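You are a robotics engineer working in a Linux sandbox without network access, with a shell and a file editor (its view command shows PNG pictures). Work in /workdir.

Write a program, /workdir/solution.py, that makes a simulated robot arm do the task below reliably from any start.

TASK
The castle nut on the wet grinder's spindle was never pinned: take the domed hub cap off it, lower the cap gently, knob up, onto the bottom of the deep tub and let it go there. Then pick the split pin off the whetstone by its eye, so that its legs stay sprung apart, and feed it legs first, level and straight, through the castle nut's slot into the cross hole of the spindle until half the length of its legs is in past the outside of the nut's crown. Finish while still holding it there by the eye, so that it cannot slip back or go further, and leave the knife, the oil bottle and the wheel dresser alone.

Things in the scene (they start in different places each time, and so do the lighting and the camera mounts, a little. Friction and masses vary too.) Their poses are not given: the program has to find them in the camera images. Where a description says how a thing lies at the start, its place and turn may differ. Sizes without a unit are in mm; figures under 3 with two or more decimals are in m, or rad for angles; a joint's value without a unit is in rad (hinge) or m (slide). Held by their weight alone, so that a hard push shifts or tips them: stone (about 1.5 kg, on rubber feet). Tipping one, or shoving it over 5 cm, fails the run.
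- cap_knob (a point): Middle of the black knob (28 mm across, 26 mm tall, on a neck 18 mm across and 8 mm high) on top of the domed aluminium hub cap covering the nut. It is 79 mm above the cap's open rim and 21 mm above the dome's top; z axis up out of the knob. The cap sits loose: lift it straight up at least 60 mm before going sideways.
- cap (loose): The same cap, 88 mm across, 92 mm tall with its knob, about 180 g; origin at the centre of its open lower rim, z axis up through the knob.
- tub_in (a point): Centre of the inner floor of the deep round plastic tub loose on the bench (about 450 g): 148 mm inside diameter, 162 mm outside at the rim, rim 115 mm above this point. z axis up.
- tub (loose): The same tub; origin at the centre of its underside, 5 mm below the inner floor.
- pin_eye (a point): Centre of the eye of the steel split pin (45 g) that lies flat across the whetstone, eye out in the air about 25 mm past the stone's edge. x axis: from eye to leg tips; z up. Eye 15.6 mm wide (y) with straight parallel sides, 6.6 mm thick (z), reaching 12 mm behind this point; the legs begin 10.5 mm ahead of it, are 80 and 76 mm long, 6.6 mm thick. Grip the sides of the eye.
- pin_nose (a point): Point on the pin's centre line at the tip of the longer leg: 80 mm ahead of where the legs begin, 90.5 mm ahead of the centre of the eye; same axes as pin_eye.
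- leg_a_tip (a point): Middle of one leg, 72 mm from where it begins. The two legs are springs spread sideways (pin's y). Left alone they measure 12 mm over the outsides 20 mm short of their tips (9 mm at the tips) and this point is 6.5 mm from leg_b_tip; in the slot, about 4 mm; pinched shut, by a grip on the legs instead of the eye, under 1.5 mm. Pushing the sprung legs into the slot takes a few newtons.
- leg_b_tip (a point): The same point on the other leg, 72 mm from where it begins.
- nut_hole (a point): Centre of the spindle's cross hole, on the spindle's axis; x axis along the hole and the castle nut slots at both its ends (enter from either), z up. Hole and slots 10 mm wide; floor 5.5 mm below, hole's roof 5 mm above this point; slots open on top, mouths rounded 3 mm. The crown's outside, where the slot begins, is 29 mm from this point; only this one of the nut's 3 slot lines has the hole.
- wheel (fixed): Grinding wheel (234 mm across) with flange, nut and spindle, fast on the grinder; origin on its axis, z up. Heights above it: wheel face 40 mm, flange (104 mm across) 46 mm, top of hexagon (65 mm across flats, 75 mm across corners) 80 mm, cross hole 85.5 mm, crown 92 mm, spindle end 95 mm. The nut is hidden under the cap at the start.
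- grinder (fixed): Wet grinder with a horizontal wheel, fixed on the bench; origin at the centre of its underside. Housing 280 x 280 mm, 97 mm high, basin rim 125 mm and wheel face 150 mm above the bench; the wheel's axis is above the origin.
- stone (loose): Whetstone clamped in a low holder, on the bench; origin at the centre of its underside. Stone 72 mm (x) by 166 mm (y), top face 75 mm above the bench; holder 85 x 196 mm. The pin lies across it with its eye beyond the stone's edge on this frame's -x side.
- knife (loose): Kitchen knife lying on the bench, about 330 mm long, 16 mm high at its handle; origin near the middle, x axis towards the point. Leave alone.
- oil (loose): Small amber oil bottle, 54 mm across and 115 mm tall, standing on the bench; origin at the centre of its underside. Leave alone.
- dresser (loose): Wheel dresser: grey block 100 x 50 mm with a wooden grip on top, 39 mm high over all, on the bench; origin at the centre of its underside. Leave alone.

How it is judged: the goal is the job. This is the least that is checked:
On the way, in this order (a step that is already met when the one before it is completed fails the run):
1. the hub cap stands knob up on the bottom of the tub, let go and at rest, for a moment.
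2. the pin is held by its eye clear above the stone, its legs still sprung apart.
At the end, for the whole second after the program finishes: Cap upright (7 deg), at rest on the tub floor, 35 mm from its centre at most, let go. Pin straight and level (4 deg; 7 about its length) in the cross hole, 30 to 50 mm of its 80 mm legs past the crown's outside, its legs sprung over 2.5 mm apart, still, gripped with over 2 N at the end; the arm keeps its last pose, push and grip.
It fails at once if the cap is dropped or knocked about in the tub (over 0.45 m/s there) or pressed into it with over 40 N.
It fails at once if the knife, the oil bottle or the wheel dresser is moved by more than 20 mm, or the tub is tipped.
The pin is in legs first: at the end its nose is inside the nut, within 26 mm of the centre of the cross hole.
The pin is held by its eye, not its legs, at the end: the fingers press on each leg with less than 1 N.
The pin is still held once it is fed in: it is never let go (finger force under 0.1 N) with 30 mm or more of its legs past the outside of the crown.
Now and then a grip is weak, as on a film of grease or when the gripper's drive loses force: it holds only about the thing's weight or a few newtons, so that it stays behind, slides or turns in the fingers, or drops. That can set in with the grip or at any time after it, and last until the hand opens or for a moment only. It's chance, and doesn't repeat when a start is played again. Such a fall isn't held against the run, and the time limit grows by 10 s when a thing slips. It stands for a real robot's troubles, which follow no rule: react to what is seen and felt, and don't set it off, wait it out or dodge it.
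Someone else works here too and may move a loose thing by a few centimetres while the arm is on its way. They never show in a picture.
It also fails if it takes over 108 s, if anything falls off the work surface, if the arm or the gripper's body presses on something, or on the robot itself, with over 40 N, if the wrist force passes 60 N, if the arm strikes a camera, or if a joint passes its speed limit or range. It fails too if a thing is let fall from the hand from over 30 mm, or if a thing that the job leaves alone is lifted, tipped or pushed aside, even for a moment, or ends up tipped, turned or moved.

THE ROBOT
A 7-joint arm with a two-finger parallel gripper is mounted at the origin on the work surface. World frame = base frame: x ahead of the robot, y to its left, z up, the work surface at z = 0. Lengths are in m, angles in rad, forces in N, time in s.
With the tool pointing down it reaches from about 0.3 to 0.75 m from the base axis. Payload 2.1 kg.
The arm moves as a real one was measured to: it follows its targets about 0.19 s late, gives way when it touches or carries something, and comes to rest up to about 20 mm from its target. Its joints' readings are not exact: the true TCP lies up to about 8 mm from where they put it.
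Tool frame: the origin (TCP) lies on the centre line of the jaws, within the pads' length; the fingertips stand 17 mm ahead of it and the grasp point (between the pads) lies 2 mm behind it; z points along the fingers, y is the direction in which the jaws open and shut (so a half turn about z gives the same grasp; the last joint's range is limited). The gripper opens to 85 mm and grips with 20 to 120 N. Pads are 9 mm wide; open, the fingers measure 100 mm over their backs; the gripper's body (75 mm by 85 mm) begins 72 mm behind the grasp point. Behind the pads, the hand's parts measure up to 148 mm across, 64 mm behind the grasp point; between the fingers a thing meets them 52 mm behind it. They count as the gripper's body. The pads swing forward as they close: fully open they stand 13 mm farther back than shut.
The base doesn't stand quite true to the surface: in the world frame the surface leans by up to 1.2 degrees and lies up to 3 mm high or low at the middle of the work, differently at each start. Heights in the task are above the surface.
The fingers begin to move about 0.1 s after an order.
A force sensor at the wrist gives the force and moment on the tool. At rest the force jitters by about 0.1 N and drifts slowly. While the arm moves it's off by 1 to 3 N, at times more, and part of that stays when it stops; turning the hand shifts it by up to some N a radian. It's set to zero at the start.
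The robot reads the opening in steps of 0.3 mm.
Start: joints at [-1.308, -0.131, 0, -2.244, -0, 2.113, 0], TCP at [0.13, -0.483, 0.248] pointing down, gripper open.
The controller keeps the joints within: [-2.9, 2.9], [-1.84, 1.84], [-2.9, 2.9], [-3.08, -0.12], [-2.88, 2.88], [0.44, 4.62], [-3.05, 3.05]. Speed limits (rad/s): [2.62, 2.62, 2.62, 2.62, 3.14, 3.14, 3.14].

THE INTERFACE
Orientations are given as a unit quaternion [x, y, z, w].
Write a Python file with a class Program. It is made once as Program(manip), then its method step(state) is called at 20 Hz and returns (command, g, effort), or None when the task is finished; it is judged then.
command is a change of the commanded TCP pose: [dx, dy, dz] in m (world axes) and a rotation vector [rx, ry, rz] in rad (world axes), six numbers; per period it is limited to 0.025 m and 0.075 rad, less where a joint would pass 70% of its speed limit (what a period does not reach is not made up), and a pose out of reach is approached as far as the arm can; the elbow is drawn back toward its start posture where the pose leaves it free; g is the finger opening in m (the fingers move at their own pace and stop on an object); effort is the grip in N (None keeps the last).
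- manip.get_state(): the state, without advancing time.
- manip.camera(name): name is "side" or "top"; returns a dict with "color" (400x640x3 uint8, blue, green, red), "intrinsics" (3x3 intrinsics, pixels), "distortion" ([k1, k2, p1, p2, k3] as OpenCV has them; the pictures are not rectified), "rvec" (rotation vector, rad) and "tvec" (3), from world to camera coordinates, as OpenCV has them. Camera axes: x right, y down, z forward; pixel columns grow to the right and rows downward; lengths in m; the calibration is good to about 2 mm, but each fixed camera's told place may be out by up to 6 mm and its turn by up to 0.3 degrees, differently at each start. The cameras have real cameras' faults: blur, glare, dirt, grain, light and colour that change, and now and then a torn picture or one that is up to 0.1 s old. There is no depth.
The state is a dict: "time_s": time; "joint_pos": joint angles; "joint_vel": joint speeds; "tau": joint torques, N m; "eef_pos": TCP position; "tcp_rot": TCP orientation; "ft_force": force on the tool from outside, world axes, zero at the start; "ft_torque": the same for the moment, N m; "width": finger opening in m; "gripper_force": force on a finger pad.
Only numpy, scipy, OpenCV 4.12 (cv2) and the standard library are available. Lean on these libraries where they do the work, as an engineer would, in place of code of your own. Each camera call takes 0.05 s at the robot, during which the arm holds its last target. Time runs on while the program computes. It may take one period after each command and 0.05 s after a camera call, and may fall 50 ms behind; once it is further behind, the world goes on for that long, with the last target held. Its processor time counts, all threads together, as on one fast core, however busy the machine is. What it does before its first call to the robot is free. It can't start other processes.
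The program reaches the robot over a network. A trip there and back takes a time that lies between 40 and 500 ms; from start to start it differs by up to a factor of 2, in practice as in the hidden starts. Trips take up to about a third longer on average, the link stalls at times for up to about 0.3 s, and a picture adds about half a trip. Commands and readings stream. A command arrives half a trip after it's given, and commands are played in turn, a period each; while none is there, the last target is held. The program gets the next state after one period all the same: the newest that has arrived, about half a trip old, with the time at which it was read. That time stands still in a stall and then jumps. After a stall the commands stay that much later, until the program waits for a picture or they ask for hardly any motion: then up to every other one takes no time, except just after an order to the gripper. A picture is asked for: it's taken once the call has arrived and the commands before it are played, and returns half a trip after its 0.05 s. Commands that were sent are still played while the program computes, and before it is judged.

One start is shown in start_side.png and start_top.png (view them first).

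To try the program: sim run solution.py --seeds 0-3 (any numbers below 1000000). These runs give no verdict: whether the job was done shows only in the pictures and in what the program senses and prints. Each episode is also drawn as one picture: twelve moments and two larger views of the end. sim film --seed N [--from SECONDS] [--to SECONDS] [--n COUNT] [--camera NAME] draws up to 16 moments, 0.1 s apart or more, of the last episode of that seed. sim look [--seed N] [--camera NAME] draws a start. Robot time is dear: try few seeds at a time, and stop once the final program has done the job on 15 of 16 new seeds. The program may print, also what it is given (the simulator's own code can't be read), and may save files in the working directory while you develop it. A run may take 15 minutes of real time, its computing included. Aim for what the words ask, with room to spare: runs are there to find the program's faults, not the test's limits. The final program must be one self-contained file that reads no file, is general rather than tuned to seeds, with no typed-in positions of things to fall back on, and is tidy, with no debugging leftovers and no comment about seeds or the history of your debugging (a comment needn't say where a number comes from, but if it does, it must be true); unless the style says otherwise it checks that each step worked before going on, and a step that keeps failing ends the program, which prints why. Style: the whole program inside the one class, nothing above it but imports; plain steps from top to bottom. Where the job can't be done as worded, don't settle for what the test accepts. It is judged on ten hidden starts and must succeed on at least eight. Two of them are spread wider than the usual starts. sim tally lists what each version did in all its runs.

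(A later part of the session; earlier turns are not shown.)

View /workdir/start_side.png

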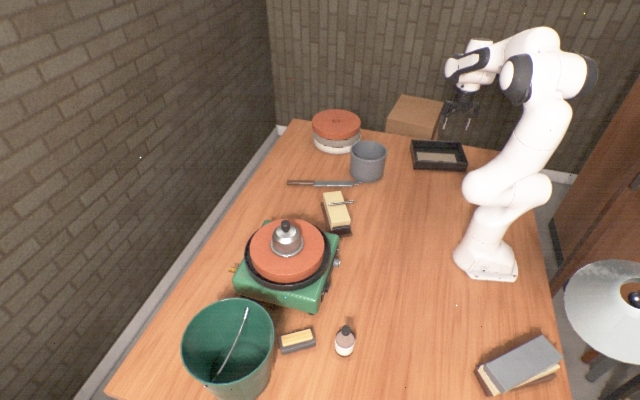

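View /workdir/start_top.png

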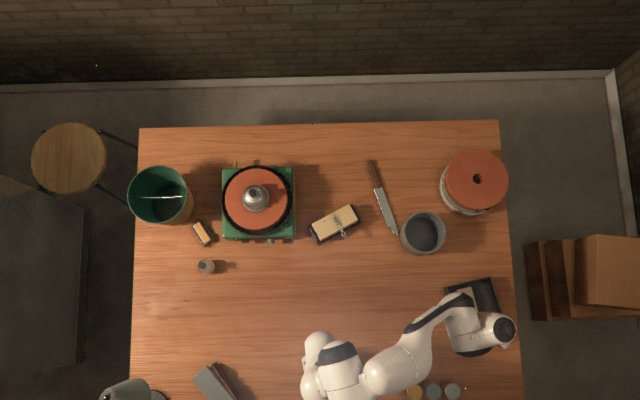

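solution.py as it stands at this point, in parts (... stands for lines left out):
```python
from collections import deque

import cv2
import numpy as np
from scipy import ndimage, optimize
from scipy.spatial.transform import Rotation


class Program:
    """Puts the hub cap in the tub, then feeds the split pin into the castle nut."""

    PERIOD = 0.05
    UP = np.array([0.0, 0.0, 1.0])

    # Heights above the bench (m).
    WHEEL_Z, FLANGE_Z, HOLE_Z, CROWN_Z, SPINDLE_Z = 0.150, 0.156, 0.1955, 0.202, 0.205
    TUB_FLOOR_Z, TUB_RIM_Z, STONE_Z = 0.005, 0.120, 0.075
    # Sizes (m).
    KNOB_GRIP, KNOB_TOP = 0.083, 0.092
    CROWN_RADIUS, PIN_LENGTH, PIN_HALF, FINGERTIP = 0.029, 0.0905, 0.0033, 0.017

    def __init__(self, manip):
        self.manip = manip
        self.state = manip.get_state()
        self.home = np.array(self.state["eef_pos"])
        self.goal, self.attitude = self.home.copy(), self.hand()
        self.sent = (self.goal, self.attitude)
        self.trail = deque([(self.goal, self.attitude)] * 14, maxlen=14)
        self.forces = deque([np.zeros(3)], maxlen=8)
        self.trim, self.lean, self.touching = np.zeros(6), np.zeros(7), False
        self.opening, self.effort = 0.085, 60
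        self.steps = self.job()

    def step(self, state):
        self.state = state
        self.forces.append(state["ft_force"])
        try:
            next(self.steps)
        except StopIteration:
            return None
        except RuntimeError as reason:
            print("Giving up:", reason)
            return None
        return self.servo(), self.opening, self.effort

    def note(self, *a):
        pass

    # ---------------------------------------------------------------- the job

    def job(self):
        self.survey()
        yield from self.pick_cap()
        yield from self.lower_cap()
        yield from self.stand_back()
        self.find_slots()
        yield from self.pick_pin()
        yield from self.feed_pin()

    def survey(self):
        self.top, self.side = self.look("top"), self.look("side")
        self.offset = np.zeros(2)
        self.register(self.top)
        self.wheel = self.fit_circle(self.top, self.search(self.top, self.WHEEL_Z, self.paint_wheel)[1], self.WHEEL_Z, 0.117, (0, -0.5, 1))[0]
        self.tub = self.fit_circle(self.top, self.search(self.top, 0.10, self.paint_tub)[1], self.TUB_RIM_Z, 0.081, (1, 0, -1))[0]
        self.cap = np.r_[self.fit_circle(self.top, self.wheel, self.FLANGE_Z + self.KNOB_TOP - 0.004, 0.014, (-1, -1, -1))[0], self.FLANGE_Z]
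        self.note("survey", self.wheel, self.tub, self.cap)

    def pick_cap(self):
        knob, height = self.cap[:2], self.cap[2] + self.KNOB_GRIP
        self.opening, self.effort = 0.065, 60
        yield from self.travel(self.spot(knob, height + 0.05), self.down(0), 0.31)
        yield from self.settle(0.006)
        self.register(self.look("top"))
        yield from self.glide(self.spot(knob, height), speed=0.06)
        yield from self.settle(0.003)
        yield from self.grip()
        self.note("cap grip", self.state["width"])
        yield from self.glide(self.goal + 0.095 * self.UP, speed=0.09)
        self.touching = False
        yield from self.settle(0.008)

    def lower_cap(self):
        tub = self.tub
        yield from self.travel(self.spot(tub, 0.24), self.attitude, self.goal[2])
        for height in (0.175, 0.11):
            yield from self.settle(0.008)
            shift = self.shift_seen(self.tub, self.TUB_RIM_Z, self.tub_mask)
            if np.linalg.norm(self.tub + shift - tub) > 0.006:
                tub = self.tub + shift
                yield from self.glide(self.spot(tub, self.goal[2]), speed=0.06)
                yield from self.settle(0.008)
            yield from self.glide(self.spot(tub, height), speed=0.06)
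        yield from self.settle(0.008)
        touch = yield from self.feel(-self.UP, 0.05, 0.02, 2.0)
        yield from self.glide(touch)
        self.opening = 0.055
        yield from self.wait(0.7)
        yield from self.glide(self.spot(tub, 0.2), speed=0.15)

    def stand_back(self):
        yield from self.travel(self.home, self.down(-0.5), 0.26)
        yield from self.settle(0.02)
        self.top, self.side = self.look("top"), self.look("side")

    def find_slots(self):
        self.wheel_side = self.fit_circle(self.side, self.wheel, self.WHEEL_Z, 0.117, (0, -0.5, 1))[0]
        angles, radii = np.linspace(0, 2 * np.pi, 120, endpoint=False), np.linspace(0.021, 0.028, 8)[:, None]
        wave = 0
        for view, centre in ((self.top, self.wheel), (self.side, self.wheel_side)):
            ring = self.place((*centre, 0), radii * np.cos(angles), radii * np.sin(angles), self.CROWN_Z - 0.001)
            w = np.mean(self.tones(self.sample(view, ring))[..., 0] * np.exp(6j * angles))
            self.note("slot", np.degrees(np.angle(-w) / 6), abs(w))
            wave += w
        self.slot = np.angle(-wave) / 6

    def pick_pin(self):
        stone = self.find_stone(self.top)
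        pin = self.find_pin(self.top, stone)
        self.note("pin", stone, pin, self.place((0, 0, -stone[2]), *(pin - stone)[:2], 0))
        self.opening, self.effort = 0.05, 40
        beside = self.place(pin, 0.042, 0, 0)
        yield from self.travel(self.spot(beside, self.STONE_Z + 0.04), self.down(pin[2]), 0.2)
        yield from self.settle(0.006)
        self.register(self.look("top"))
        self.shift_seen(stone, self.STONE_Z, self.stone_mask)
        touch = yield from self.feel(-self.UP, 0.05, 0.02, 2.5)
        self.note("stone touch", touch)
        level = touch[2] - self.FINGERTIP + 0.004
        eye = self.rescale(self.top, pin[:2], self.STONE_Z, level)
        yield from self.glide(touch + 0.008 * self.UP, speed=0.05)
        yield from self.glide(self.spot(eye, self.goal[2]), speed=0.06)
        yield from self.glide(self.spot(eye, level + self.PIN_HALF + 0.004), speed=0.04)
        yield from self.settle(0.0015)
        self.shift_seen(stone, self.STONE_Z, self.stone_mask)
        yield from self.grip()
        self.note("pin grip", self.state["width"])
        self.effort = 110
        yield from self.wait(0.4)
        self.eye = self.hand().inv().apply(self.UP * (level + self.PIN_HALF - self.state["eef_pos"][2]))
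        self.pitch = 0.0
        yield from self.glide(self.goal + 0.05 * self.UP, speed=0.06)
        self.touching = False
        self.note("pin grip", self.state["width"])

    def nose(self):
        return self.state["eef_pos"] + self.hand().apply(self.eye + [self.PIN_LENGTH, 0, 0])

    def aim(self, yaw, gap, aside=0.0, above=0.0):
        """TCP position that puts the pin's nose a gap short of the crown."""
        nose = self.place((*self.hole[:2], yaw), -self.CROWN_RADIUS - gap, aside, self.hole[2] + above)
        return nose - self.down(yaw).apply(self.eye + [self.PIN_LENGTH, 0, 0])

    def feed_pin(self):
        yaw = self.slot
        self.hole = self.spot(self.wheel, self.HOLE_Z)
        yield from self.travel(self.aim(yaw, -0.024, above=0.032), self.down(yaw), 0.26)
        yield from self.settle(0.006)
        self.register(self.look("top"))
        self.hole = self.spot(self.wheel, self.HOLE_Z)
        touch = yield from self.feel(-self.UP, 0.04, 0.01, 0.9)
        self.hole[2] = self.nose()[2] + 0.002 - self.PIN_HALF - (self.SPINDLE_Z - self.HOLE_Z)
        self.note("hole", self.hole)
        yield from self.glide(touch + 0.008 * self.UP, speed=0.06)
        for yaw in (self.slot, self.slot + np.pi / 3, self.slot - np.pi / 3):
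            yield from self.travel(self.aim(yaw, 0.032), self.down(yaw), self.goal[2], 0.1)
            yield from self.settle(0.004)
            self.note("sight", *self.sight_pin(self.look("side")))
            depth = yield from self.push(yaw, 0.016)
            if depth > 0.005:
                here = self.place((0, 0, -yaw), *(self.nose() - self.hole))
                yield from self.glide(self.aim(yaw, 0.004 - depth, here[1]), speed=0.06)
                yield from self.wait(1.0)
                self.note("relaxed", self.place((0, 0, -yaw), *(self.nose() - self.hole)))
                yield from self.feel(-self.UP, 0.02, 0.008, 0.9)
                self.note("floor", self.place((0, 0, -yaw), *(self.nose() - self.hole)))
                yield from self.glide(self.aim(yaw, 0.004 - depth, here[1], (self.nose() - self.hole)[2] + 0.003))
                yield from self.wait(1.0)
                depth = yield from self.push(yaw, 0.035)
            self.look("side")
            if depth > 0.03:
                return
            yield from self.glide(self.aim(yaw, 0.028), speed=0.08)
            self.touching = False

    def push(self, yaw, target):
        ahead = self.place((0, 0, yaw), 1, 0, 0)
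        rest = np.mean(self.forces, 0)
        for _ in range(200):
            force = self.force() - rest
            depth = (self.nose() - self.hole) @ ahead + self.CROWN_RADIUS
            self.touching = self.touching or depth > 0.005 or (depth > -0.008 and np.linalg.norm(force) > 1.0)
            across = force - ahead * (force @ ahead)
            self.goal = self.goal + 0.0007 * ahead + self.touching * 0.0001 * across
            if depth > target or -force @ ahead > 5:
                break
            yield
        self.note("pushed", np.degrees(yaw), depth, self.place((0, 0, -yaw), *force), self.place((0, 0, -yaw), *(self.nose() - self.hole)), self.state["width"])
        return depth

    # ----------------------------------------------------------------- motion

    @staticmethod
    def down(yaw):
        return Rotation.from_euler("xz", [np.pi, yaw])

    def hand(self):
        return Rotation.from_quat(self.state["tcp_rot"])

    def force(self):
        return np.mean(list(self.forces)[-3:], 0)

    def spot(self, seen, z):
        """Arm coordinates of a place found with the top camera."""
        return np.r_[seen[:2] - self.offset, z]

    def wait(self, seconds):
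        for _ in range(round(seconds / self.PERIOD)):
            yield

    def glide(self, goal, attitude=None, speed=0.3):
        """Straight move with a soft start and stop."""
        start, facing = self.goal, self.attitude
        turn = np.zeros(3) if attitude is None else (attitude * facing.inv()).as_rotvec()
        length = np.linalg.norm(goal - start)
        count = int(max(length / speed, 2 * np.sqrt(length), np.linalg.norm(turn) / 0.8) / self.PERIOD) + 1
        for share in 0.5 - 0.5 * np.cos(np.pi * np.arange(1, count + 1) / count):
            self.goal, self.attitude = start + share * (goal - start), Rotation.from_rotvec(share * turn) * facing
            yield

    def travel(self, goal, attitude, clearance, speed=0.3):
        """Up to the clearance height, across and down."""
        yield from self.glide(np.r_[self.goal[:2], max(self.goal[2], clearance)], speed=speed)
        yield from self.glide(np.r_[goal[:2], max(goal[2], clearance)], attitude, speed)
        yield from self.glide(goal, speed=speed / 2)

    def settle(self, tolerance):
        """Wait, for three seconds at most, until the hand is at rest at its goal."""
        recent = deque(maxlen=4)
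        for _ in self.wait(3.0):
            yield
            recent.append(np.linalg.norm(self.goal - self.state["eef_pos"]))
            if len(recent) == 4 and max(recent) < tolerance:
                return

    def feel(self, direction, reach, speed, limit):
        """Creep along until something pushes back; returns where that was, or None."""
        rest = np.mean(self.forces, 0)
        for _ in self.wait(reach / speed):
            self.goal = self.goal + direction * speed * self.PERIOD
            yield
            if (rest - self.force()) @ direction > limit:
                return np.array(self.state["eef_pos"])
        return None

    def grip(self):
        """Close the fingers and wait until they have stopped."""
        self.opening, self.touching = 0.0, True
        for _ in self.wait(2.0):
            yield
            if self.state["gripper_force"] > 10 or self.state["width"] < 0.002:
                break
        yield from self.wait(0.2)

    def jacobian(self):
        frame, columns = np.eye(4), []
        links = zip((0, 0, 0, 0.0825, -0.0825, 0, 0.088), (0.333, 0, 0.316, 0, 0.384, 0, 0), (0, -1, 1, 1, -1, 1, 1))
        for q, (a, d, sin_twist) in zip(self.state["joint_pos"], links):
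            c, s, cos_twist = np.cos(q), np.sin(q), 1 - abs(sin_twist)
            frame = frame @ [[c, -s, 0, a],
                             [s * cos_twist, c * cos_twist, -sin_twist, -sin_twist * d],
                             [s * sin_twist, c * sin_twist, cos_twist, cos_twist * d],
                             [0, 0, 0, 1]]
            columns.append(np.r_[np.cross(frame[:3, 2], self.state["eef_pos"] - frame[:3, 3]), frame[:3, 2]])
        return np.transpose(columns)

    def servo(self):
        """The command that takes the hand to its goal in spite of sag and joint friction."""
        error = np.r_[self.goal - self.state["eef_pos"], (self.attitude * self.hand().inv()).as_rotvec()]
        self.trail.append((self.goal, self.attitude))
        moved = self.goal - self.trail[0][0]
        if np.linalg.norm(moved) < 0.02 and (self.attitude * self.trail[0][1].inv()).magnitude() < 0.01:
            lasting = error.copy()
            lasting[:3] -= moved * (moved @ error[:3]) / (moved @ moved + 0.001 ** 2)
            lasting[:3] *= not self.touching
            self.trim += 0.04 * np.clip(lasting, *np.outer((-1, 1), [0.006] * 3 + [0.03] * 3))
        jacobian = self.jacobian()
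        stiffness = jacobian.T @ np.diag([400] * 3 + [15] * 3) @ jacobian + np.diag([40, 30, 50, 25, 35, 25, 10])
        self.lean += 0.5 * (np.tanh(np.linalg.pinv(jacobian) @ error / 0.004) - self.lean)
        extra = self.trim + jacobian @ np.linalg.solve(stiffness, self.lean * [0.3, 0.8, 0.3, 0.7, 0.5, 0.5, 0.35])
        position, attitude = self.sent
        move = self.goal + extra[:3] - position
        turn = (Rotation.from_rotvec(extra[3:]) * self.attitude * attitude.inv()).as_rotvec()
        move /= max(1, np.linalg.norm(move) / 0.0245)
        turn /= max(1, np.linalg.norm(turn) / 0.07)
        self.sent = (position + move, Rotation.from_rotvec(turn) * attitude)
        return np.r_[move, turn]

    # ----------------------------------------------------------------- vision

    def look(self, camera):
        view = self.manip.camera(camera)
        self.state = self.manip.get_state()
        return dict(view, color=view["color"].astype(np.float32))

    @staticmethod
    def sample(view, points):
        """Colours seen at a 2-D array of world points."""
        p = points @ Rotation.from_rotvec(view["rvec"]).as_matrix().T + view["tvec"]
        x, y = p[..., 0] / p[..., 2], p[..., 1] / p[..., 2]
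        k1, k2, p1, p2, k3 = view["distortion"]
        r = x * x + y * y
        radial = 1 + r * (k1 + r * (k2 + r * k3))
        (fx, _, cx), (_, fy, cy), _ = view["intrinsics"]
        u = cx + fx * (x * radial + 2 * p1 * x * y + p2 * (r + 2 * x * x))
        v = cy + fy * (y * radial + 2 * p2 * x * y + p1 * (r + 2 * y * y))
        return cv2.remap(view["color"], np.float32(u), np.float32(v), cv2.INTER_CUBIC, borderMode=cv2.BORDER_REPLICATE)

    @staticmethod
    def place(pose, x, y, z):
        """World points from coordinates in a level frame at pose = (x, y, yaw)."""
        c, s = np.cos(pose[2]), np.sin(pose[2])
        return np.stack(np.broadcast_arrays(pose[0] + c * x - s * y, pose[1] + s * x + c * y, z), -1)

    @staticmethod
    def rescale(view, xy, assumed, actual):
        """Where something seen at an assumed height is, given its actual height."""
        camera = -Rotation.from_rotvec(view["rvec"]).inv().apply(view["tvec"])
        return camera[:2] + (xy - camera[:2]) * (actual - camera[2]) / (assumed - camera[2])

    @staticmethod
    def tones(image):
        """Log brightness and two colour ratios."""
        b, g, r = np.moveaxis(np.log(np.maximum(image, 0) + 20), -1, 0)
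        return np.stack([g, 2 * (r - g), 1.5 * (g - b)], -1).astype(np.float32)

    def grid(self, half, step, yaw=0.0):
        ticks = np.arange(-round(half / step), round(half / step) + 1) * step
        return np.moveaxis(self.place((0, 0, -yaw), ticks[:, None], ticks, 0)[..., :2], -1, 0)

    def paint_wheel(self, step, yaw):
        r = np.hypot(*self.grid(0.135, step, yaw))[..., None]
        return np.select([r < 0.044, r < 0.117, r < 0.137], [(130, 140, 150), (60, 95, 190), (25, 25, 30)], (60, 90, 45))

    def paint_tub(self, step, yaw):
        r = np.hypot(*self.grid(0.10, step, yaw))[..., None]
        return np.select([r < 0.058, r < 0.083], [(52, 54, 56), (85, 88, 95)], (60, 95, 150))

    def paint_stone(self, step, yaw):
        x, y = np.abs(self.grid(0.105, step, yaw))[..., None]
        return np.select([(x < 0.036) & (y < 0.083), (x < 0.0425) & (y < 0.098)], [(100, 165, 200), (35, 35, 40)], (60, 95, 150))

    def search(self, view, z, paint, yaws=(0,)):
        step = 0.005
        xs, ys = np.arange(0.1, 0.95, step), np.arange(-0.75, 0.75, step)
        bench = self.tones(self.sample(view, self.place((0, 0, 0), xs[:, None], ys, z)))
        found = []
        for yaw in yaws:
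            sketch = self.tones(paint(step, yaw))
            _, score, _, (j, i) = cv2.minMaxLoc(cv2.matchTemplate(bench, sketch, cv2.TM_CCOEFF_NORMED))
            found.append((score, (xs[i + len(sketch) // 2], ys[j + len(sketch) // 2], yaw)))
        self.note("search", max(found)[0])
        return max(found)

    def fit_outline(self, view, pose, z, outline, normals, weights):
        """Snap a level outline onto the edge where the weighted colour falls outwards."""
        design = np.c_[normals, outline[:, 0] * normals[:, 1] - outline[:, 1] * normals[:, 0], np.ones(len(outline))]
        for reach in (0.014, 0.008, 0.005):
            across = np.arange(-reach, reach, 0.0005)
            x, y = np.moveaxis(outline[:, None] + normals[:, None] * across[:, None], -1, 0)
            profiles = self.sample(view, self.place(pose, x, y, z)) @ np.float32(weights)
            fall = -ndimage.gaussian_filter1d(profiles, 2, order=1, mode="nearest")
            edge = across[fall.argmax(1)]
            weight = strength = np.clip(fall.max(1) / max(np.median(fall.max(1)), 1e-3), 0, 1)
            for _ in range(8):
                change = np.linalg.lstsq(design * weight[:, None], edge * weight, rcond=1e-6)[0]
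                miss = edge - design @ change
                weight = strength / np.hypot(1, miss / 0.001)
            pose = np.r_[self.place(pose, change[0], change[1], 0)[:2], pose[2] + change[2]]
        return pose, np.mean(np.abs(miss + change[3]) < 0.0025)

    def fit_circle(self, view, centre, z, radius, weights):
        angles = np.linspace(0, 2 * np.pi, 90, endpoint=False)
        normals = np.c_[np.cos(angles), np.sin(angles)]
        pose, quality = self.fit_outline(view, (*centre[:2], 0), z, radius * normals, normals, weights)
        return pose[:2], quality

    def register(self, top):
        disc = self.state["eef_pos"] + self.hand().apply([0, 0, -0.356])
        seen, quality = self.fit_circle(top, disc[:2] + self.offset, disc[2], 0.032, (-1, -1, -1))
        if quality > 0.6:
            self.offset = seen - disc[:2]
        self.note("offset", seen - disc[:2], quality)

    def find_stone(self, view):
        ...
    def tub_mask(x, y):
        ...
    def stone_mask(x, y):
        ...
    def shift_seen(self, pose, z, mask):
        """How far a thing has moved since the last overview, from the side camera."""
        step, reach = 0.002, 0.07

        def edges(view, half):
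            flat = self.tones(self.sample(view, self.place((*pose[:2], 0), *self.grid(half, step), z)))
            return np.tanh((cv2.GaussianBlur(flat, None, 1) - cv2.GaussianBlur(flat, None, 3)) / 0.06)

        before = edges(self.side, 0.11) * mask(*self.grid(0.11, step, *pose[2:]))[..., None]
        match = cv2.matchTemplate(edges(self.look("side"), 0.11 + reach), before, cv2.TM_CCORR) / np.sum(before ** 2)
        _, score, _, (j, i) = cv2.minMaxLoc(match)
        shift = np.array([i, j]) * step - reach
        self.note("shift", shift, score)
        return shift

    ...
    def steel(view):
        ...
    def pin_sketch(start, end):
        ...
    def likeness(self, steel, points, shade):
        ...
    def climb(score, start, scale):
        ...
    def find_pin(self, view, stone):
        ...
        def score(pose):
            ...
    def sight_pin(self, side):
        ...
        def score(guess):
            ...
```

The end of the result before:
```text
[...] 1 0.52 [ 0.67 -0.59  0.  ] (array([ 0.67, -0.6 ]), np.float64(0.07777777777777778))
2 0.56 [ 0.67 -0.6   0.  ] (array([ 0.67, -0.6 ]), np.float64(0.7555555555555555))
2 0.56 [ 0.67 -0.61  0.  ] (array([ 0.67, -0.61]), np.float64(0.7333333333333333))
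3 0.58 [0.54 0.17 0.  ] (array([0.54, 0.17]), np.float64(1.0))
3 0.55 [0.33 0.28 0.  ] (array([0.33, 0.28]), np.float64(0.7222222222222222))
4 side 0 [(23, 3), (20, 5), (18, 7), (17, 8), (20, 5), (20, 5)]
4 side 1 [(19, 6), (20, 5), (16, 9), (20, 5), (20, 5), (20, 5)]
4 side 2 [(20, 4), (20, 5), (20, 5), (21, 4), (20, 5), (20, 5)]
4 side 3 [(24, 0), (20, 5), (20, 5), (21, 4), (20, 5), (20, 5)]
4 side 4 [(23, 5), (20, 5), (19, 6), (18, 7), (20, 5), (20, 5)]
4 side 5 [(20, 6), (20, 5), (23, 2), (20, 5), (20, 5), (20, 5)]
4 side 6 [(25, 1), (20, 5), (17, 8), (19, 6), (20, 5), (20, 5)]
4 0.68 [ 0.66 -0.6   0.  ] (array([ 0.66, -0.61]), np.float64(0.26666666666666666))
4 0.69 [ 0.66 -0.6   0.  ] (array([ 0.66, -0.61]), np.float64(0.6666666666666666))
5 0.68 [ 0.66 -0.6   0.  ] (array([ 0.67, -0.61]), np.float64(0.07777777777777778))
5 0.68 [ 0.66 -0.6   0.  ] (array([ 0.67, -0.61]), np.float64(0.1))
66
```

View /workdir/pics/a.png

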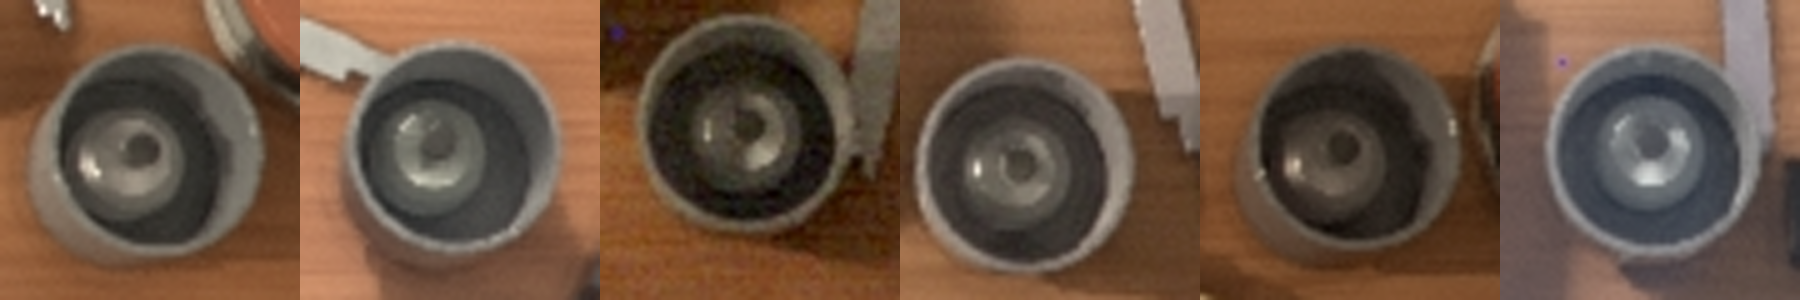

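```bash
cd /workdir; cp solution.py dev/v1_solution.py; python3 - <<'E'
s=open('solution.py').read()
def part(a,b): return s[s.index(a):s.index(b)]
head='''from collections import deque
from itertools import chain

import cv2
import numpy as np
from scipy import ndimage, optimize
from scipy.spatial.transform import Rotation


class Program:
    """Puts the hub cap in the tub, then feeds the split pin into the castle nut.

    The cameras find things to a few millimetres; the nut and the pin's seat in the
    fingers are then measured by touch. The cross hole can't be made out in the
    pictures, so the slot lines are tried in turn. Steps that move the arm are
    generators, which yield once per control period.
    """

    PERIOD = 0.05
    UP = np.array([0.0, 0.0, 1.0])

    # Heights above the bench (m).
    WHEEL_Z, FLANGE_Z, HOLE_Z, CROWN_Z, SPINDLE_Z = 0.150, 0.156, 0.1955, 0.202, 0.205
    TUB_FLOOR_Z, TUB_RIM_Z, STONE_Z, CLEAR_Z = 0.005, 0.120, 0.075, 0.27
    # Sizes (m). KNOB is the height above the cap's rim at which it is gripped.
    KNOB, WHEEL_RADIUS, CROWN_RADIUS, FINGERTIP = 0.083, 0.117, 0.029, 0.017
    PIN_LENGTH, PIN_HALF_THICK, FEED_DEPTH = 0.0905, 0.0033, 0.040

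    def __init__(self, manip):
        self.manip = manip
        self.state = manip.get_state()
        self.home = np.array(self.state["eef_pos"])
        # Where the hand should be, and what the servo remembers.
        self.goal, self.attitude = self.home, self.hand()
        self.sent = (self.goal, self.attitude)
        self.trail = deque([self.sent] * 14, maxlen=14)
        self.trim, self.lean, self.touching = np.zeros(6), np.zeros(7), False
        self.opening, self.effort = 0.085, 60
        self.recent = deque([self.state], maxlen=10)
        # Top camera minus arm coordinates, and the part of that which a picture of the
        # wrist doesn't show (outwards from the base, and to the left).
        self.offset, self.skew = np.zeros(2), np.array([-0.002, 0.005])
        self.steps = self.job()

    def step(self, state):
        self.state = state
        self.recent.append(state)
        try:
            next(self.steps)
        except StopIteration:
            return None
        except RuntimeError as reason:
            print("Giving up:", reason)
            return None
        return self.servo(), self.opening, self.effort

    # ---------------------------------------------------------------- the job

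    def job(self):
        self.survey()

        for _ in range(3):
            cap = self.find_cap()
            if cap[2] == self.TUB_FLOOR_Z:
                break
            placed = (yield from self.pick_cap(cap)) and (yield from self.lower_cap())
            yield from self.stand_back()
            if placed:
                break
        else:
            raise RuntimeError("the cap could not be put in the tub")

        lines = self.find_slot_lines()
        yield from self.measure_nut(lines)

        for _ in range(4):
            if (yield from self.pick_pin()) and (yield from self.feed_pin(lines)):
                print("Done: the cap is in the tub and the pin is held half way in.")
                return
            yield from self.put_pin_back()
            yield from self.stand_back()
        raise RuntimeError("the pin could not be picked up and kept in the fingers")

    def survey(self):
        self.top, self.side = self.look("top"), self.look("side")
        self.first_top = self.top
        self.register(self.top)
        score, rough = self.search(self.WHEEL_Z, self.paint_wheel)
        if score < 0.35:
            raise RuntimeError("the grinder is not to be seen")
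        self.wheel = self.fit_wheel(self.top, rough)

    def stand_back(self):
        """Let go, move out of the cameras' way and take new pictures."""
        yield from self.release(0.05)
        yield from self.travel(np.r_[self.home[:2], self.CLEAR_Z], self.down(-0.5), self.CLEAR_Z + 0.02)
        yield from self.settle(0.04)
        self.top, self.side = self.look("top"), self.look("side")

    # ---------------------------------------------------------------- the cap

    def has_cap(self):
        return 0.012 < self.state["width"] < 0.036

    def pick_cap(self, cap):
        height = cap[2] + self.KNOB
        self.opening = 0.06
        yield from self.travel(self.spot(cap, height + 0.05), self.down(0), self.CLEAR_Z + 0.03)
        yield from self.settle(0.008)
        self.register(self.look("top"))
        target = self.spot(cap, height)
        for _ in range(3):
            if not (yield from self.guarded(8, self.glide(target, speed=0.05), self.settle(0.0025))):
                target = target + 0.006 * self.UP
                continue
            rest = self.force()
            yield from self.grip(60)
            self.note("cap grip", self.held_width(), self.state["gripper_force"], self.force() - rest)
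            if self.has_cap() and self.held_width() > 0.0255 and self.grip_is_firm():
                yield from self.glide(np.r_[target[:2], self.FLANGE_Z + self.KNOB + 0.09], speed=0.09)
                self.touching = False
                yield from self.settle(0.015)
                return self.has_cap()
            if self.held_width() <= 0.0255:
                # Gripped off its middle, the round knob pushes the hand further off.
                target = target - [0.004 * np.sign((self.force() - rest)[0]), 0, 0]
            yield from self.release(0.06)
        return False

    def lower_cap(self):
        """Lower the cap in stages, looking for the tub before each; True once it is on the floor."""
        seen = tub = self.find_tub()
        above, floor = self.TUB_RIM_Z + self.KNOB + 0.035, self.TUB_FLOOR_Z + self.KNOB
        for _ in range(3):
            yield from self.travel(self.spot(tub, above), self.attitude, max(above, self.goal[2]))
            yield from self.settle(0.01)
            for height in (floor + 0.085, floor + 0.02):
                if not self.has_cap():
                    return False
                shift, match = self.shift_seen(seen, self.TUB_RIM_Z, self.tub_mask)
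                if match > 0.35 and np.linalg.norm(seen + shift - tub) > 0.006:
                    tub = seen + shift
                    yield from self.glide(self.spot(tub, self.goal[2]), speed=0.05)
                if not (yield from self.guarded(5, self.glide(self.spot(tub, height), speed=0.06), self.settle(0.008))):
                    break
            else:
                yield from self.guarded(2, self.creep(-self.UP, 0.055, 0.02))
            self.note("cap down", self.state["eef_pos"][2] - floor)
            if self.state["eef_pos"][2] < floor + 0.022:
                return self.has_cap()
        raise RuntimeError("the cap keeps catching on its way into the tub")

    # ---------------------------------------------------------------- the nut

    def measure_nut(self, lines):
        """Find the cross hole in arm coordinates: touch the spindle, then grip the crown two ways."""
        self.opening = 0.012
        yield from self.travel(self.spot(self.wheel, self.SPINDLE_Z + 0.042), self.down(lines[1]), self.CLEAR_Z)
        yield from self.settle(0.008)
        self.register(self.look("top"))
        spindle = (yield from self.touch_down("the spindle")) - self.FINGERTIP
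        expected = self.spot(self.wheel, spindle + 0.001)
        across, readings = [], []
        self.goal = self.goal + 0.004 * self.UP
        for yaw in (lines[1], lines[0], lines[2]):
            yield from self.release(0.085)
            yield from self.guarded(10, self.glide(expected, self.down(yaw), 0.04), self.settle(0.004))
            yield from self.grip(20)
            self.note("crown", self.held_width(), self.state["eef_pos"] - expected)
            if abs(self.held_width() - 2 * self.CROWN_RADIUS) < 0.003:
                across.append(self.hand().apply([0, 1, 0])[:2])
                readings.append(across[-1] @ self.state["eef_pos"][:2])
            if len(readings) == 2:
                break
        else:
            raise RuntimeError("the nut's crown was not where the camera put it")
        yield from self.release(0.08)
        self.hole = np.r_[np.linalg.solve(across, readings), spindle - (self.SPINDLE_Z - self.HOLE_Z)]
        self.skew = self.skew + self.turned(expected - self.hole, -self.heading())[:2]
        self.note("nut", self.hole, self.skew)

    # ---------------------------------------------------------------- the pin

    def has_pin(self):
        return 0.0135 < self.held_width() < 0.018 and self.state["gripper_force"] > 0.1

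    def pick_pin(self):
        """Feel the surface the pin lies on, then grip the eye and lift it."""
        self.stone = self.find_stone()
        pin, surface = self.find_pin()
        self.opening = 0.04
        legs = self.place(pin, 0.042, 0, 0)
        yield from self.travel(self.spot(legs, surface + 0.04), self.down(pin[2]), self.CLEAR_Z)
        yield from self.settle(0.008)
        self.register(self.look("top"))
        if surface == self.STONE_Z and self.stone_moved():
            return False
        # Half open, the fingertips stand a little further back than shut.
        touch = yield from self.touch_down("what the pin lies on")
        level = touch - self.FINGERTIP + 0.0015
        eye = self.at_height(self.place(pin, 0.001, 0, 0)[:2], surface, level)
        overhangs = surface == self.STONE_Z and not self.on_stone(pin, 0.012)
        target = self.spot(eye, level + (0.0075 if overhangs else self.FINGERTIP + 0.0005))
        self.note("level", level, overhangs)
        for _ in range(2):
            yield from self.travel(target, self.attitude, touch + 0.008, 0.08)
            if surface == self.STONE_Z and self.stone_moved():
                return False
            self.opening = 0.03
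            yield from self.settle(0.0015)
            yield from self.grip(120, 0.03)
            self.note("pin grip", self.held_width(), self.state["gripper_force"], self.state["eef_pos"] - target)
            if self.has_pin() and self.grip_is_firm():
                # The pin's place and turn in the tool frame.
                self.eye = np.array([0, 0, self.state["eef_pos"][2] - level - self.PIN_HALF_THICK])
                self.seat = self.down(0)
                yield from self.glide(target + 0.04 * self.UP, speed=0.06)
                self.touching = False
                yield from self.settle(0.02)
                return self.has_pin()
            yield from self.release(0.04)
        return False

    def put_pin_back(self):
        """Lay the pin across the stone, drawing it backwards so that hanging legs come to lie flat."""
        if self.opening > 0 or self.held_width() < 0.003:
            return
        grip = -0.056 if self.has_pin() else -0.046
        arc = [self.spot(self.place(self.stone, grip + 0.08 * (1 - np.cos(angle)), 0, 0),
                         self.STONE_Z + 0.008 + 0.09 * np.sin(angle)) for angle in np.radians([90, 65, 40, 20, 0])]
        self.touching = False
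        near = np.linalg.norm((self.goal - arc[0])[:2]) < 0.12 and self.goal[2] < arc[0][2]
        yield from self.travel(arc[0], self.down(self.stone[2]), arc[0][2] if near else self.CLEAR_Z + 0.04)
        yield from self.settle(0.01)
        yield from self.guarded(10, *(self.glide(point, speed=0.06) for point in arc[1:]), self.settle(0.004))

    def nose(self, yaw):
        """The pin's nose in a slot line's frame: depth past the crown, to the left, above the hole."""
        nose = self.state["eef_pos"] + self.hand().apply(self.eye + self.seat.apply([self.PIN_LENGTH, 0, 0]))
        return self.turned(nose - self.hole, -yaw) + [self.CROWN_RADIUS, 0, 0]

    def aim(self, yaw, depth, left=0.0, above=0.0):
        """The hand's position and attitude for a level pin along a slot line, its nose as given."""
        attitude = Rotation.from_euler("z", yaw) * self.seat.inv()
        eye = self.hole + self.turned([depth - self.CROWN_RADIUS - self.PIN_LENGTH, left, above], yaw)
        return eye - attitude.apply(self.eye), attitude

    def brush(self, yaw, direction, spring):
        """Creep until the springy legs meet the nut; returns the nose's place at first contact, or None."""
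        places, forces = [], []
        for _ in self.creep(direction, 0.026, 0.007):
            yield
            places.append(self.nose(yaw))
            forces.append(-self.state["ft_force"] @ direction)
            if len(forces) > 14 and (load := np.mean(forces[-5:]) - np.median(forces[:-7])) > 0.65:
                self.goal = np.array(self.state["eef_pos"])
                return np.mean(places[-5:], 0) - self.turned(direction, -yaw) * load / spring
        return None

    def measure_pin(self, yaw):
        """Correct the pin's seat: its droop from a touch on the spindle, its slew from one on the crown."""
        depth, resting = 0.022, self.SPINDLE_Z - self.HOLE_Z + self.PIN_HALF_THICK
        yield from self.travel(*self.aim(yaw, depth, above=resting + 0.04), self.CLEAR_Z)
        yield from self.settle(0.008)
        if not self.has_pin():
            return False
        ready = self.aim(yaw, depth, above=resting + 0.006)
        if not (yield from self.guarded(1.5, self.glide(*ready, 0.025), self.settle(0.003))):
            # The legs hang low: press them back up against the spindle.
            self.note("drooped", self.nose(yaw))
            pressed = self.aim(yaw, depth, above=resting - 0.003)
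            if not (yield from self.guarded(8, self.glide(*pressed, 0.025), self.settle(0.004))):
                return False
            yield from chain(self.glide(*ready, 0.025), self.settle(0.003))
        contact = yield from self.brush(yaw, -self.UP, 420)
        self.note("droop", contact if contact is None else contact - [depth, 0, resting])
        if contact is None:
            return False
        self.seat = self.seat * Rotation.from_euler("y", (contact[2] - resting) / 0.084)

        lever, beside = 0.064, self.CROWN_RADIUS + 0.0058
        depth = self.CROWN_RADIUS + self.PIN_LENGTH - lever
        yield from self.travel(*self.aim(yaw, depth, -beside - 0.008, 0.002), self.goal[2] + 0.008, 0.1)
        yield from self.settle(0.004)
        contact = yield from self.brush(yaw, self.turned([0, 1, 0], yaw), 500)
        self.note("slew", contact if contact is None else contact - [depth, -beside, 0])
        if contact is None:
            return False
        self.seat = self.seat * Rotation.from_euler("z", -(contact[1] + beside) / lever)
        yield from self.glide(*self.aim(yaw, -0.015, -beside - 0.006), 0.12)
        return self.has_pin()

    def feed_pin(self, lines):
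        """Try the slot lines until the pin goes in; False if it has to be gripped anew."""
        for limit in (4, 8):
            if not (yield from self.measure_pin(lines[0])):
                return False
            clearance = 0
            for yaw in lines:
                yield from self.travel(*self.aim(yaw, -0.025), clearance, 0.15)
                for left in (0, 0.003, -0.003):
                    yield from chain(self.glide(*self.aim(yaw, -0.025, left)), self.settle(0.004))
                    depth = yield from self.push(yaw, limit)
                    if depth > self.FEED_DEPTH - 0.006 and self.has_pin():
                        return True
                    yield from self.glide(self.goal - self.turned([depth + 0.025, 0, 0], yaw), speed=0.06)
                    self.touching = False
                    if not self.has_pin():
                        return False
                    if 0.004 < depth < 0.015:
                        break  # Through the slot and against the solid spindle.
                clearance = self.goal[2] + 0.02
        raise RuntimeError("the pin went into none of the nut's three slot lines")

    def push(self, yaw, limit):
        """Feed the pin along a slot line, giving way sideways; returns the depth it reached."""
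        rest, depths = self.force(6), deque(maxlen=8)
        for _ in self.wait(12):
            force = self.turned(self.force() - rest, -yaw)
            depths.append(self.nose(yaw)[0])
            still = len(depths) == 8 and depths[-1] - depths[0] < 0.001
            arrived = depths[-1] > self.FEED_DEPTH - 0.003
            if not self.has_pin() or -force[0] > 2 * limit or (still and (arrived or -force[0] > limit)):
                break
            self.touching = self.touching or depths[-1] > 0.006
            lead = self.turned(self.goal - self.state["eef_pos"], -yaw)[0]
            speed = 0.016 if depths[-1] + lead < self.FEED_DEPTH else 0.005 * still
            give = 0.002 * self.touching * (force - np.clip(force, -0.2, 0.2))
            self.goal = self.goal + self.turned([speed, give[1], give[2]], yaw) * self.PERIOD
            yield
        self.note("pushed", np.degrees(yaw), self.nose(yaw), force, self.held_width())
        if not arrived:
            self.goal = self.goal - self.turned([self.turned(self.goal - self.state["eef_pos"], -yaw)[0], 0, 0], yaw)
        return depths[-1]

    # ----------------------------------------------------------------- motion

    @staticmethod
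    def down(yaw):
        return Rotation.from_euler("xz", [np.pi, yaw])

    @staticmethod
    def turned(vector, yaw):
        return Rotation.from_euler("z", yaw).apply(vector)

    def hand(self):
        return Rotation.from_quat(self.state["tcp_rot"])

    def heading(self):
        return np.arctan2(self.state["eef_pos"][1], self.state["eef_pos"][0])

    def force(self, count=3):
        return np.mean([state["ft_force"] for state in self.recent][-count:], 0)

    def held_width(self):
        """Width of what is held; the reading shrinks as the fingers flex under the grip."""
        return self.state["width"] + 5.6e-5 * self.state["gripper_force"]

    def grip_is_firm(self):
        return self.state["gripper_force"] > 0.6 * self.effort

    def spot(self, seen, z):
        """Arm coordinates of a place found with the top camera."""
        return np.r_[seen[:2] - self.offset, z]

'''
motion=part('    def wait(self','    def feel(').replace('''        recent = deque(maxlen=4)
        for _ in self.wait(3.0):
            yield
            recent.append(np.linalg.norm(self.goal - self.state["eef_pos"]))
            if len(recent) == 4 and max(recent) < tolerance:
''','''        errors = deque(maxlen=4)
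        for _ in self.wait(3.0):
            yield
            errors.append(np.linalg.norm(self.goal - self.state["eef_pos"]))
            if len(errors) == 4 and max(errors) < tolerance and (self.attitude * self.hand().inv()).magnitude() < 0.1:
''').replace('until the hand is at rest at its goal','until the hand stays near its goal')+'''    def creep(self, direction, reach, speed):
        for _ in self.wait(reach / speed):
            self.goal = self.goal + direction * speed * self.PERIOD
            yield

    def guarded(self, limit, *moves):
        """Make the moves, but stop and return False if the force changes by more than the limit."""
        rest = self.force(6)
        for _ in chain(*moves):
            yield
            if np.linalg.norm(self.force() - rest) > limit:
                self.goal = np.array(self.state["eef_pos"])
                return False
        return True

    def touch_down(self, name):
        """Lower the fingertips onto something; returns the hand's height there."""
        if (yield from self.guarded(3, self.creep(-self.UP, 0.07, 0.022))):
            raise RuntimeError(f"the fingers did not meet {name}")
        return self.state["eef_pos"][2]

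    def grip(self, effort, speed=0.2):
        """Close the fingers and wait until they have stopped."""
        self.effort, self.touching = effort, True
        for _ in self.wait(2.0):
            self.opening = max(0.0, self.opening - speed * self.PERIOD)
            yield
            if self.opening == 0 and (self.grip_is_firm() or self.state["width"] < 0.001):
                break
        yield from self.wait(0.25)

    def release(self, opening):
        self.opening = opening
        for _ in self.wait(1.5):
            if self.state["width"] > opening - 0.015:
                break
            yield
        self.touching = False

'''+part('    def jacobian','    # ----------------------------------------------------------------- vision')
vis=part('    # ----------------------------------------------------------------- vision','    def search(')
vis=vis.replace('''    @staticmethod
    def rescale(view, xy, assumed, actual):
        """Where something seen at an assumed height is, given its actual height."""
        camera = -Rotation.from_rotvec(view["rvec"]).inv().apply(view["tvec"])
''','''    def at_height(self, xy, assumed, actual):
        """Where something seen from the top at an assumed height is, given its actual height."""
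        camera = -Rotation.from_rotvec(self.top["rvec"]).inv().apply(self.top["tvec"])
''').replace('''yaw=0.0):
        ticks''','''yaw=0.0):
        """x and y of a square raster, in a frame turned by yaw."""
        ticks''')+'''    def paint_knob(self, step, yaw):
        r = np.hypot(*self.grid(0.025, step, yaw))[..., None]
        return np.where(r < 0.014, (45, 45, 48), (140, 145, 150))

    def search(self, z, paint, yaws=(0,), allowed=None):
        """Match a painted sketch to the top picture; returns its score and pose (x, y, yaw)."""
        step = 0.005
        bench = self.place((0.52, 0, 0), np.arange(-0.42, 0.42, step)[:, None], np.arange(-0.75, 0.75, step), z)
        sketches = [self.tones(paint(step, yaw)) for yaw in yaws]
        return self.best_match(bench, self.tones(self.sample(self.top, bench)), zip(yaws, sketches), allowed)

    @staticmethod
    def best_match(places, picture, sketches, allowed=None):
        mask = np.ones(picture.shape[:2]) if allowed is None else allowed(places)
        found = []
        for yaw, sketch in sketches:
            rim = len(sketch) // 2
            match = cv2.matchTemplate(picture, sketch, cv2.TM_CCOEFF_NORMED) * mask[rim:-rim, rim:-rim]
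            _, score, _, (j, i) = cv2.minMaxLoc(match)
            found.append((score, (*places[i + rim, j + rim, :2], yaw)))
        return max(found)

'''+part('    def fit_outline','    def register').replace('''falls outwards."""''','''falls outwards.

        Returns its pose and the share of the outline that lies on an edge.
        """''')+'''    def fit_wheel(self, view, rough):
        return self.fit_circle(view, rough, self.WHEEL_Z, self.WHEEL_RADIUS, (0, -0.5, 1))[0]

    def register(self, top):
        """Tie the top camera to the arm by the dark disc on top of the wrist."""
        disc = self.state["eef_pos"] + self.hand().apply([0, 0, -0.356])
        skew = self.turned([*self.skew, 0], self.heading())[:2]
        fits = [self.fit_circle(top, disc[:2] + guess, disc[2], 0.032, (-1, -1, -1)) for guess in (0, self.offset - skew)]
        seen, quality = max(fits, key=lambda fit: fit[1])
        if quality > 0.6:
            self.offset = seen - disc[:2] + skew
        self.note("offset", seen - disc[:2], quality)

    def find_tub(self):
        score, rough = self.search(0.10, self.paint_tub, allowed=lambda p: self.distance(p, self.wheel) > 0.18)
        self.note("tub", score, rough)
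        if score < 0.35:
            raise RuntimeError("the tub is not to be seen")
        return self.fit_circle(self.top, rough, self.TUB_RIM_Z, 0.081, (1, 0, -1))[0]

    @staticmethod
    def distance(points, centre):
        return np.linalg.norm(points[..., :2] - centre, axis=-1)

    def turned_grey(self, points):
        """Which of a raster of places have lost their warm colour since the start."""
        change = self.tones(self.sample(self.first_top, points)) - self.tones(self.sample(self.top, points))
        return cv2.blur(change[..., 1] - np.median(change[..., 1]), (9, 9)) > 0.2

    def find_cap(self):
        """Centre of the upright cap's rim: on the nut or, after a fall, on the wheel, the bench or in the tub."""
        tub = self.find_tub()
        for z, allowed in ((self.FLANGE_Z, lambda p: self.distance(p, self.wheel) < 0.012),
                           (self.WHEEL_Z, lambda p: self.turned_grey(p) & (self.distance(p, self.wheel) < 0.11)),
                           (0.0, lambda p: self.turned_grey(p) & (self.distance(p, self.wheel) > 0.18)),
                           (self.TUB_FLOOR_Z, lambda p: self.distance(p, tub) < 0.04)):
            score, rough = self.search(z + self.KNOB, self.paint_knob, allowed=allowed)
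            knob, quality = self.fit_circle(self.top, rough, z + self.KNOB, 0.014, (-1, -1, -1))
            self.note("cap", z, score, quality, knob - self.wheel)
            if score > 0.3 and quality > 0.5:
                return np.r_[knob, z]
        raise RuntimeError("the cap is nowhere to be seen standing knob up")

    def find_slot_lines(self):
        """Directions of the three slot lines, from the six bright teeth; straightest ahead first."""
        angles, radii = np.linspace(0, 2 * np.pi, 120, endpoint=False), np.linspace(0.021, 0.028, 8)[:, None]
        teeth = 0
        for view in (self.top, self.side):
            centre = self.fit_wheel(view, self.wheel)
            ring = self.place((*centre, 0), radii * np.cos(angles), radii * np.sin(angles), self.CROWN_Z - 0.001)
            teeth += np.mean(self.tones(self.sample(view, ring))[..., 0] * np.exp(6j * angles))
            self.note("slot", np.degrees(np.angle(-teeth) / 6), abs(teeth))
        if abs(teeth) < 0.03:
            raise RuntimeError("the nut's slots are not to be seen")
        return sorted(np.angle(-teeth) / 6 + np.radians([-60, 0, 60]), key=abs)

    def find_stone(self):
        score, rough = self.search(self.STONE_Z, self.paint_stone, np.radians(np.arange(-90, 90, 10)))
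        if score < 0.3:
            raise RuntimeError("the whetstone is not to be seen")
        long, short = np.linspace(-0.075, 0.075, 40), np.linspace(-0.029, 0.029, 16)
        half = np.r_[np.c_[np.full(40, 0.036), long], np.c_[short, np.full(16, 0.083)]]
        normals = np.repeat(np.eye(2), (40, 16), 0)
        return self.fit_outline(self.top, rough, self.STONE_Z, np.r_[half, -half], np.r_[normals, -normals], (0, 1, 0))[0]

    def on_stone(self, point, margin=0.0):
        local = self.turned([*(point[:2] - self.stone[:2]), 0], -self.stone[2])
        return abs(local[0]) < 0.036 + margin and abs(local[1]) < 0.083 + margin

'''+part('    @staticmethod\n    def tub_mask','    @staticmethod\n    def pin_sketch').replace('        return shift\n','''        return shift, score

    def stone_moved(self):
        shift, match = self.shift_seen(self.stone, self.STONE_Z, self.stone_mask)
        return np.linalg.norm(shift) > 0.003 or match < 0.35
''').replace('from the side camera."""','by the side camera, and how well it matches."""')+'''    @staticmethod
    def pin_shade(x, y):
        """How much of the pin's wire shows on a half-millimetre raster in its frame, blurred as in a picture."""
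        x, y = 1000 * x, 1000 * np.abs(y)
        outer = np.interp(x, [-12, -10, -5, 5, 10.5, 68, 88, 89], [0, 5, 7.8, 7.8, 3.5, 6, 4.5, 0], 0, 0)
        return cv2.GaussianBlur(np.float32((y < outer) & ((y > outer - 3.3) | (x < -8.7))), None, 5)

    def fit_pin(self, steel, z, guesses):
        """Refine the best of some poses on the whole pin, then on its eye; returns the pose and the poorer match."""
        x, y = np.meshgrid(np.arange(-0.022, 0.102, 0.0005), np.linspace(-0.014, 0.014, 57), indexing="ij")
        shade, x, y = self.pin_shade(x, y)[::4, ::4], x[::4, ::4], y[::4, ::4]

        def misfit(pose, rows=slice(None)):
            seen = self.sample(steel, self.place(pose, x[rows], y[rows], z))
            seen, sketch = seen - seen.mean(), shade[rows] - shade[rows].mean()
            return -np.sum(seen * sketch) / np.sqrt(np.sum(sketch ** 2) * np.sum(seen ** 2 + 1))

        def descend(cost, start, steps):
            simplex = np.vstack([start, start + np.diag(steps)])
            return optimize.minimize(cost, start, method="Nelder-Mead", options=dict(initial_simplex=simplex, xatol=3e-4, fatol=1))

        whole = descend(misfit, np.array(min(guesses, key=misfit)), (0.002, 0.002, 0.03))
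        eye = descend(lambda xy: misfit((*xy, whole.x[2]), slice(18)), whole.x[:2], (0.002, 0.002))
        self.note("pin", whole.x, whole.fun, eye.fun, self.turned([*(eye.x - self.stone[:2]), 0], -self.stone[2]))
        return np.r_[eye.x, whole.x[2]], -max(whole.fun, eye.fun)

    def find_pin(self):
        """The pin's pose (eye x, y, yaw) and the height it lies on: across the stone, or wherever it fell."""
        steel = self.steel(self.top)
        across = [(*self.place(self.stone, -0.06, y, 0)[:2], self.stone[2] + turn)
                  for y in np.arange(-0.075, 0.075, 0.003) for turn in np.arange(-0.3, 0.31, 0.06)]
        pin, match = self.fit_pin(steel, self.STONE_Z + self.PIN_HALF_THICK, across)
        if match > 0.4:
            return pin, self.STONE_Z

        bench = self.place((0.5, -0.1, 0), np.arange(-0.33, 0.33, 0.003)[:, None], np.arange(-0.55, 0.55, 0.003), self.STONE_Z)
        new = self.sample(steel, bench) - self.sample(self.steel(self.first_top), bench)
        x, y = self.grid(0.06, 0.0005)
        sketch = self.pin_shade(x + 0.04, y)[::6, ::6]
        turns = [(np.radians(turn), ndimage.rotate(sketch, turn, reshape=False)) for turn in range(-150, 210, 6)]
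        *middle, yaw = self.best_match(bench, new, turns)[1]
        on_wheel = self.distance(self.at_height(middle, self.STONE_Z, self.WHEEL_Z), self.wheel) < self.WHEEL_RADIUS
        surface = self.WHEEL_Z if on_wheel else self.STONE_Z if self.on_stone(middle) else 0.0
        middle = self.at_height(middle, self.STONE_Z, surface)
        ends = [(*self.place((*middle, turn), along, 0, 0)[:2], turn)
                for turn in (yaw, yaw - np.pi * np.sign(yaw)) for along in np.arange(-0.052, -0.027, 0.004)]
        pin, match = self.fit_pin(steel, surface + self.PIN_HALF_THICK, ends)
        if match < 0.4:
            raise RuntimeError("the pin is not to be seen lying anywhere")
        return pin, surface
'''
open('dev/src.py','w').write(head+motion+vis)
E
cat > dev/go.sh <<'E'
cd /workdir; grep -v 'self.note(' dev/src.py > solution.py; cat dev/src.py $X dev/wrap.py > dev/logged.py; sim run dev/logged.py --seeds $1 | tee dev/last.txt | grep -Ev "drawn|printed:| key |${2:-zzzz}"
awk '/^seed .*:/{s=$2} / key /{sub(":","",s); system("mv data/r_"$2".pkl data/run"s".pkl")}' dev/last.txt; grep drawn dev/last.txt | tail -1; cat dev/last.txt >> dev/all.txt
E
bash dev/go.sh 0,1,2,4 'offset|shift| tub 0'
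```

```text
seed 0: stopped at 40.77 s: the force at the wrist passed 60 N (40.77 s, 0.23 s of it while the program computed)
  peaks (forces smoothed over 0.04 s; joint_speed as a share of its limit): {'wrist_N': 60.04, 'joint_speed': 0.39}
    0.9 cap 0.156 0.4957 0.8889 [0.0003, -0.0016]
    9.6 cap grip 0.0291 54.6467 [0.2478, 0.3916, -0.2245]
    20.5 cap down -0.005
    25.2 slot 7.1063 0.0765
    25.2 slot 6.4981 0.1935
    34.6 crown 0.058 [0.0035, 0.0018, 0.0024]
    38.3 crown 0.0581 [0.0026, 0.0015, 0.0013]
    39.1 nut [0.5896, 0.097, 0.2028] [-0.0058, 0.004]
    39.1 pin [0.5322, -0.1933, -0.3281] -0.6845 -0.9055 [-0.0628, -0.031, 0.0]
seed 1: stopped at 33.56 s: the force at the wrist passed 60 N (33.56 s, 0.18 s of it while the program computed)
  peaks (forces smoothed over 0.04 s; joint_speed as a share of its limit): {'wrist_N': 60.96, 'joint_speed': 0.42}
    0.6 cap 0.156 0.7636 1.0 [0.0003, -0.0004]
    7.0 cap grip 0.0292 60.392 [0.1478, -0.0713, -0.9329]
    15.9 cap down -0.0015
    20.1 slot 0.6552 0.1292
    20.1 slot 0.2007 0.2406
    28.4 crown 0.0583 [-0.0001, 0.0013, -0.0005]
    31.5 crown 0.0581 [-0.0001, -0.0008, -0.0002]
    32.0 nut [0.4641, 0.2191, 0.1999] [-0.0027, 0.0062]
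    32.0 pin [0.3511, -0.4253, -0.3501] -0.7178 -0.9203 [-0.0596, -0.02, 0.0]
seed 2: stopped at 41.38 s: the force at the wrist passed 60 N (41.38 s, 0.18 s of it while the program computed)
  peaks (forces smoothed over 0.04 s; joint_speed as a share of its limit): {'wrist_N': 60.58, 'joint_speed': 0.45}; upsets: ['tub was moved 19 mm at 14.8 s']
    0.9 cap 0.156 0.5267 0.9222 [0.0006, -0.0014]
    9.0 cap grip 0.0289 60.6709 [0.0335, -0.1833, -0.7565]
    20.0 cap down -0.0056
    25.1 slot 23.8392 0.1947
    25.1 slot 24.5903 0.286
    35.1 crown 0.058 [-0.0022, 0.0025, 0.0026]
    38.8 crown 0.0581 [-0.0004, -0.0003, 0.0032]
    39.6 nut [0.644, 0.1683, 0.2015] [-0.003, 0.0049]
    39.6 pin [0.4536, -0.3218, -0.0521] -0.7846 -0.8343 [-0.0621, -0.0005, 0.0]
seed 4: stopped at 39.69 s: the force at the wrist passed 60 N (39.69 s, 0.17 s of it while the program computed)
  peaks (forces smoothed over 0.04 s; joint_speed as a share of its limit): {'wrist_N': 60.47, 'joint_speed': 0.42}
    0.8 cap 0.156 0.4943 0.9889 [0.0017, -0.0006]
    9.8 cap grip 0.0289 59.8099 [0.3715, -0.5242, 0.5868]
    20.1 cap down 0.0038
    24.8 slot -27.6467 0.1702
    24.8 slot -27.9605 0.288
    33.8 crown 0.0581 [-0.002, -0.0022, 0.0012]
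    37.3 crown 0.0581 [0.0004, 0.0022, 0.0026]
    38.0 nut [0.6403, 0.2224, 0.2006] [-0.0051, 0.0052]
    38.0 pin [0.4579, -0.1218, -0.5399] -0.5644 -0.89 [-0.0577, 0.037, 0.0]
4 run
seed 4 drawn, picture: /workdir/pics/film_26_4.png
```

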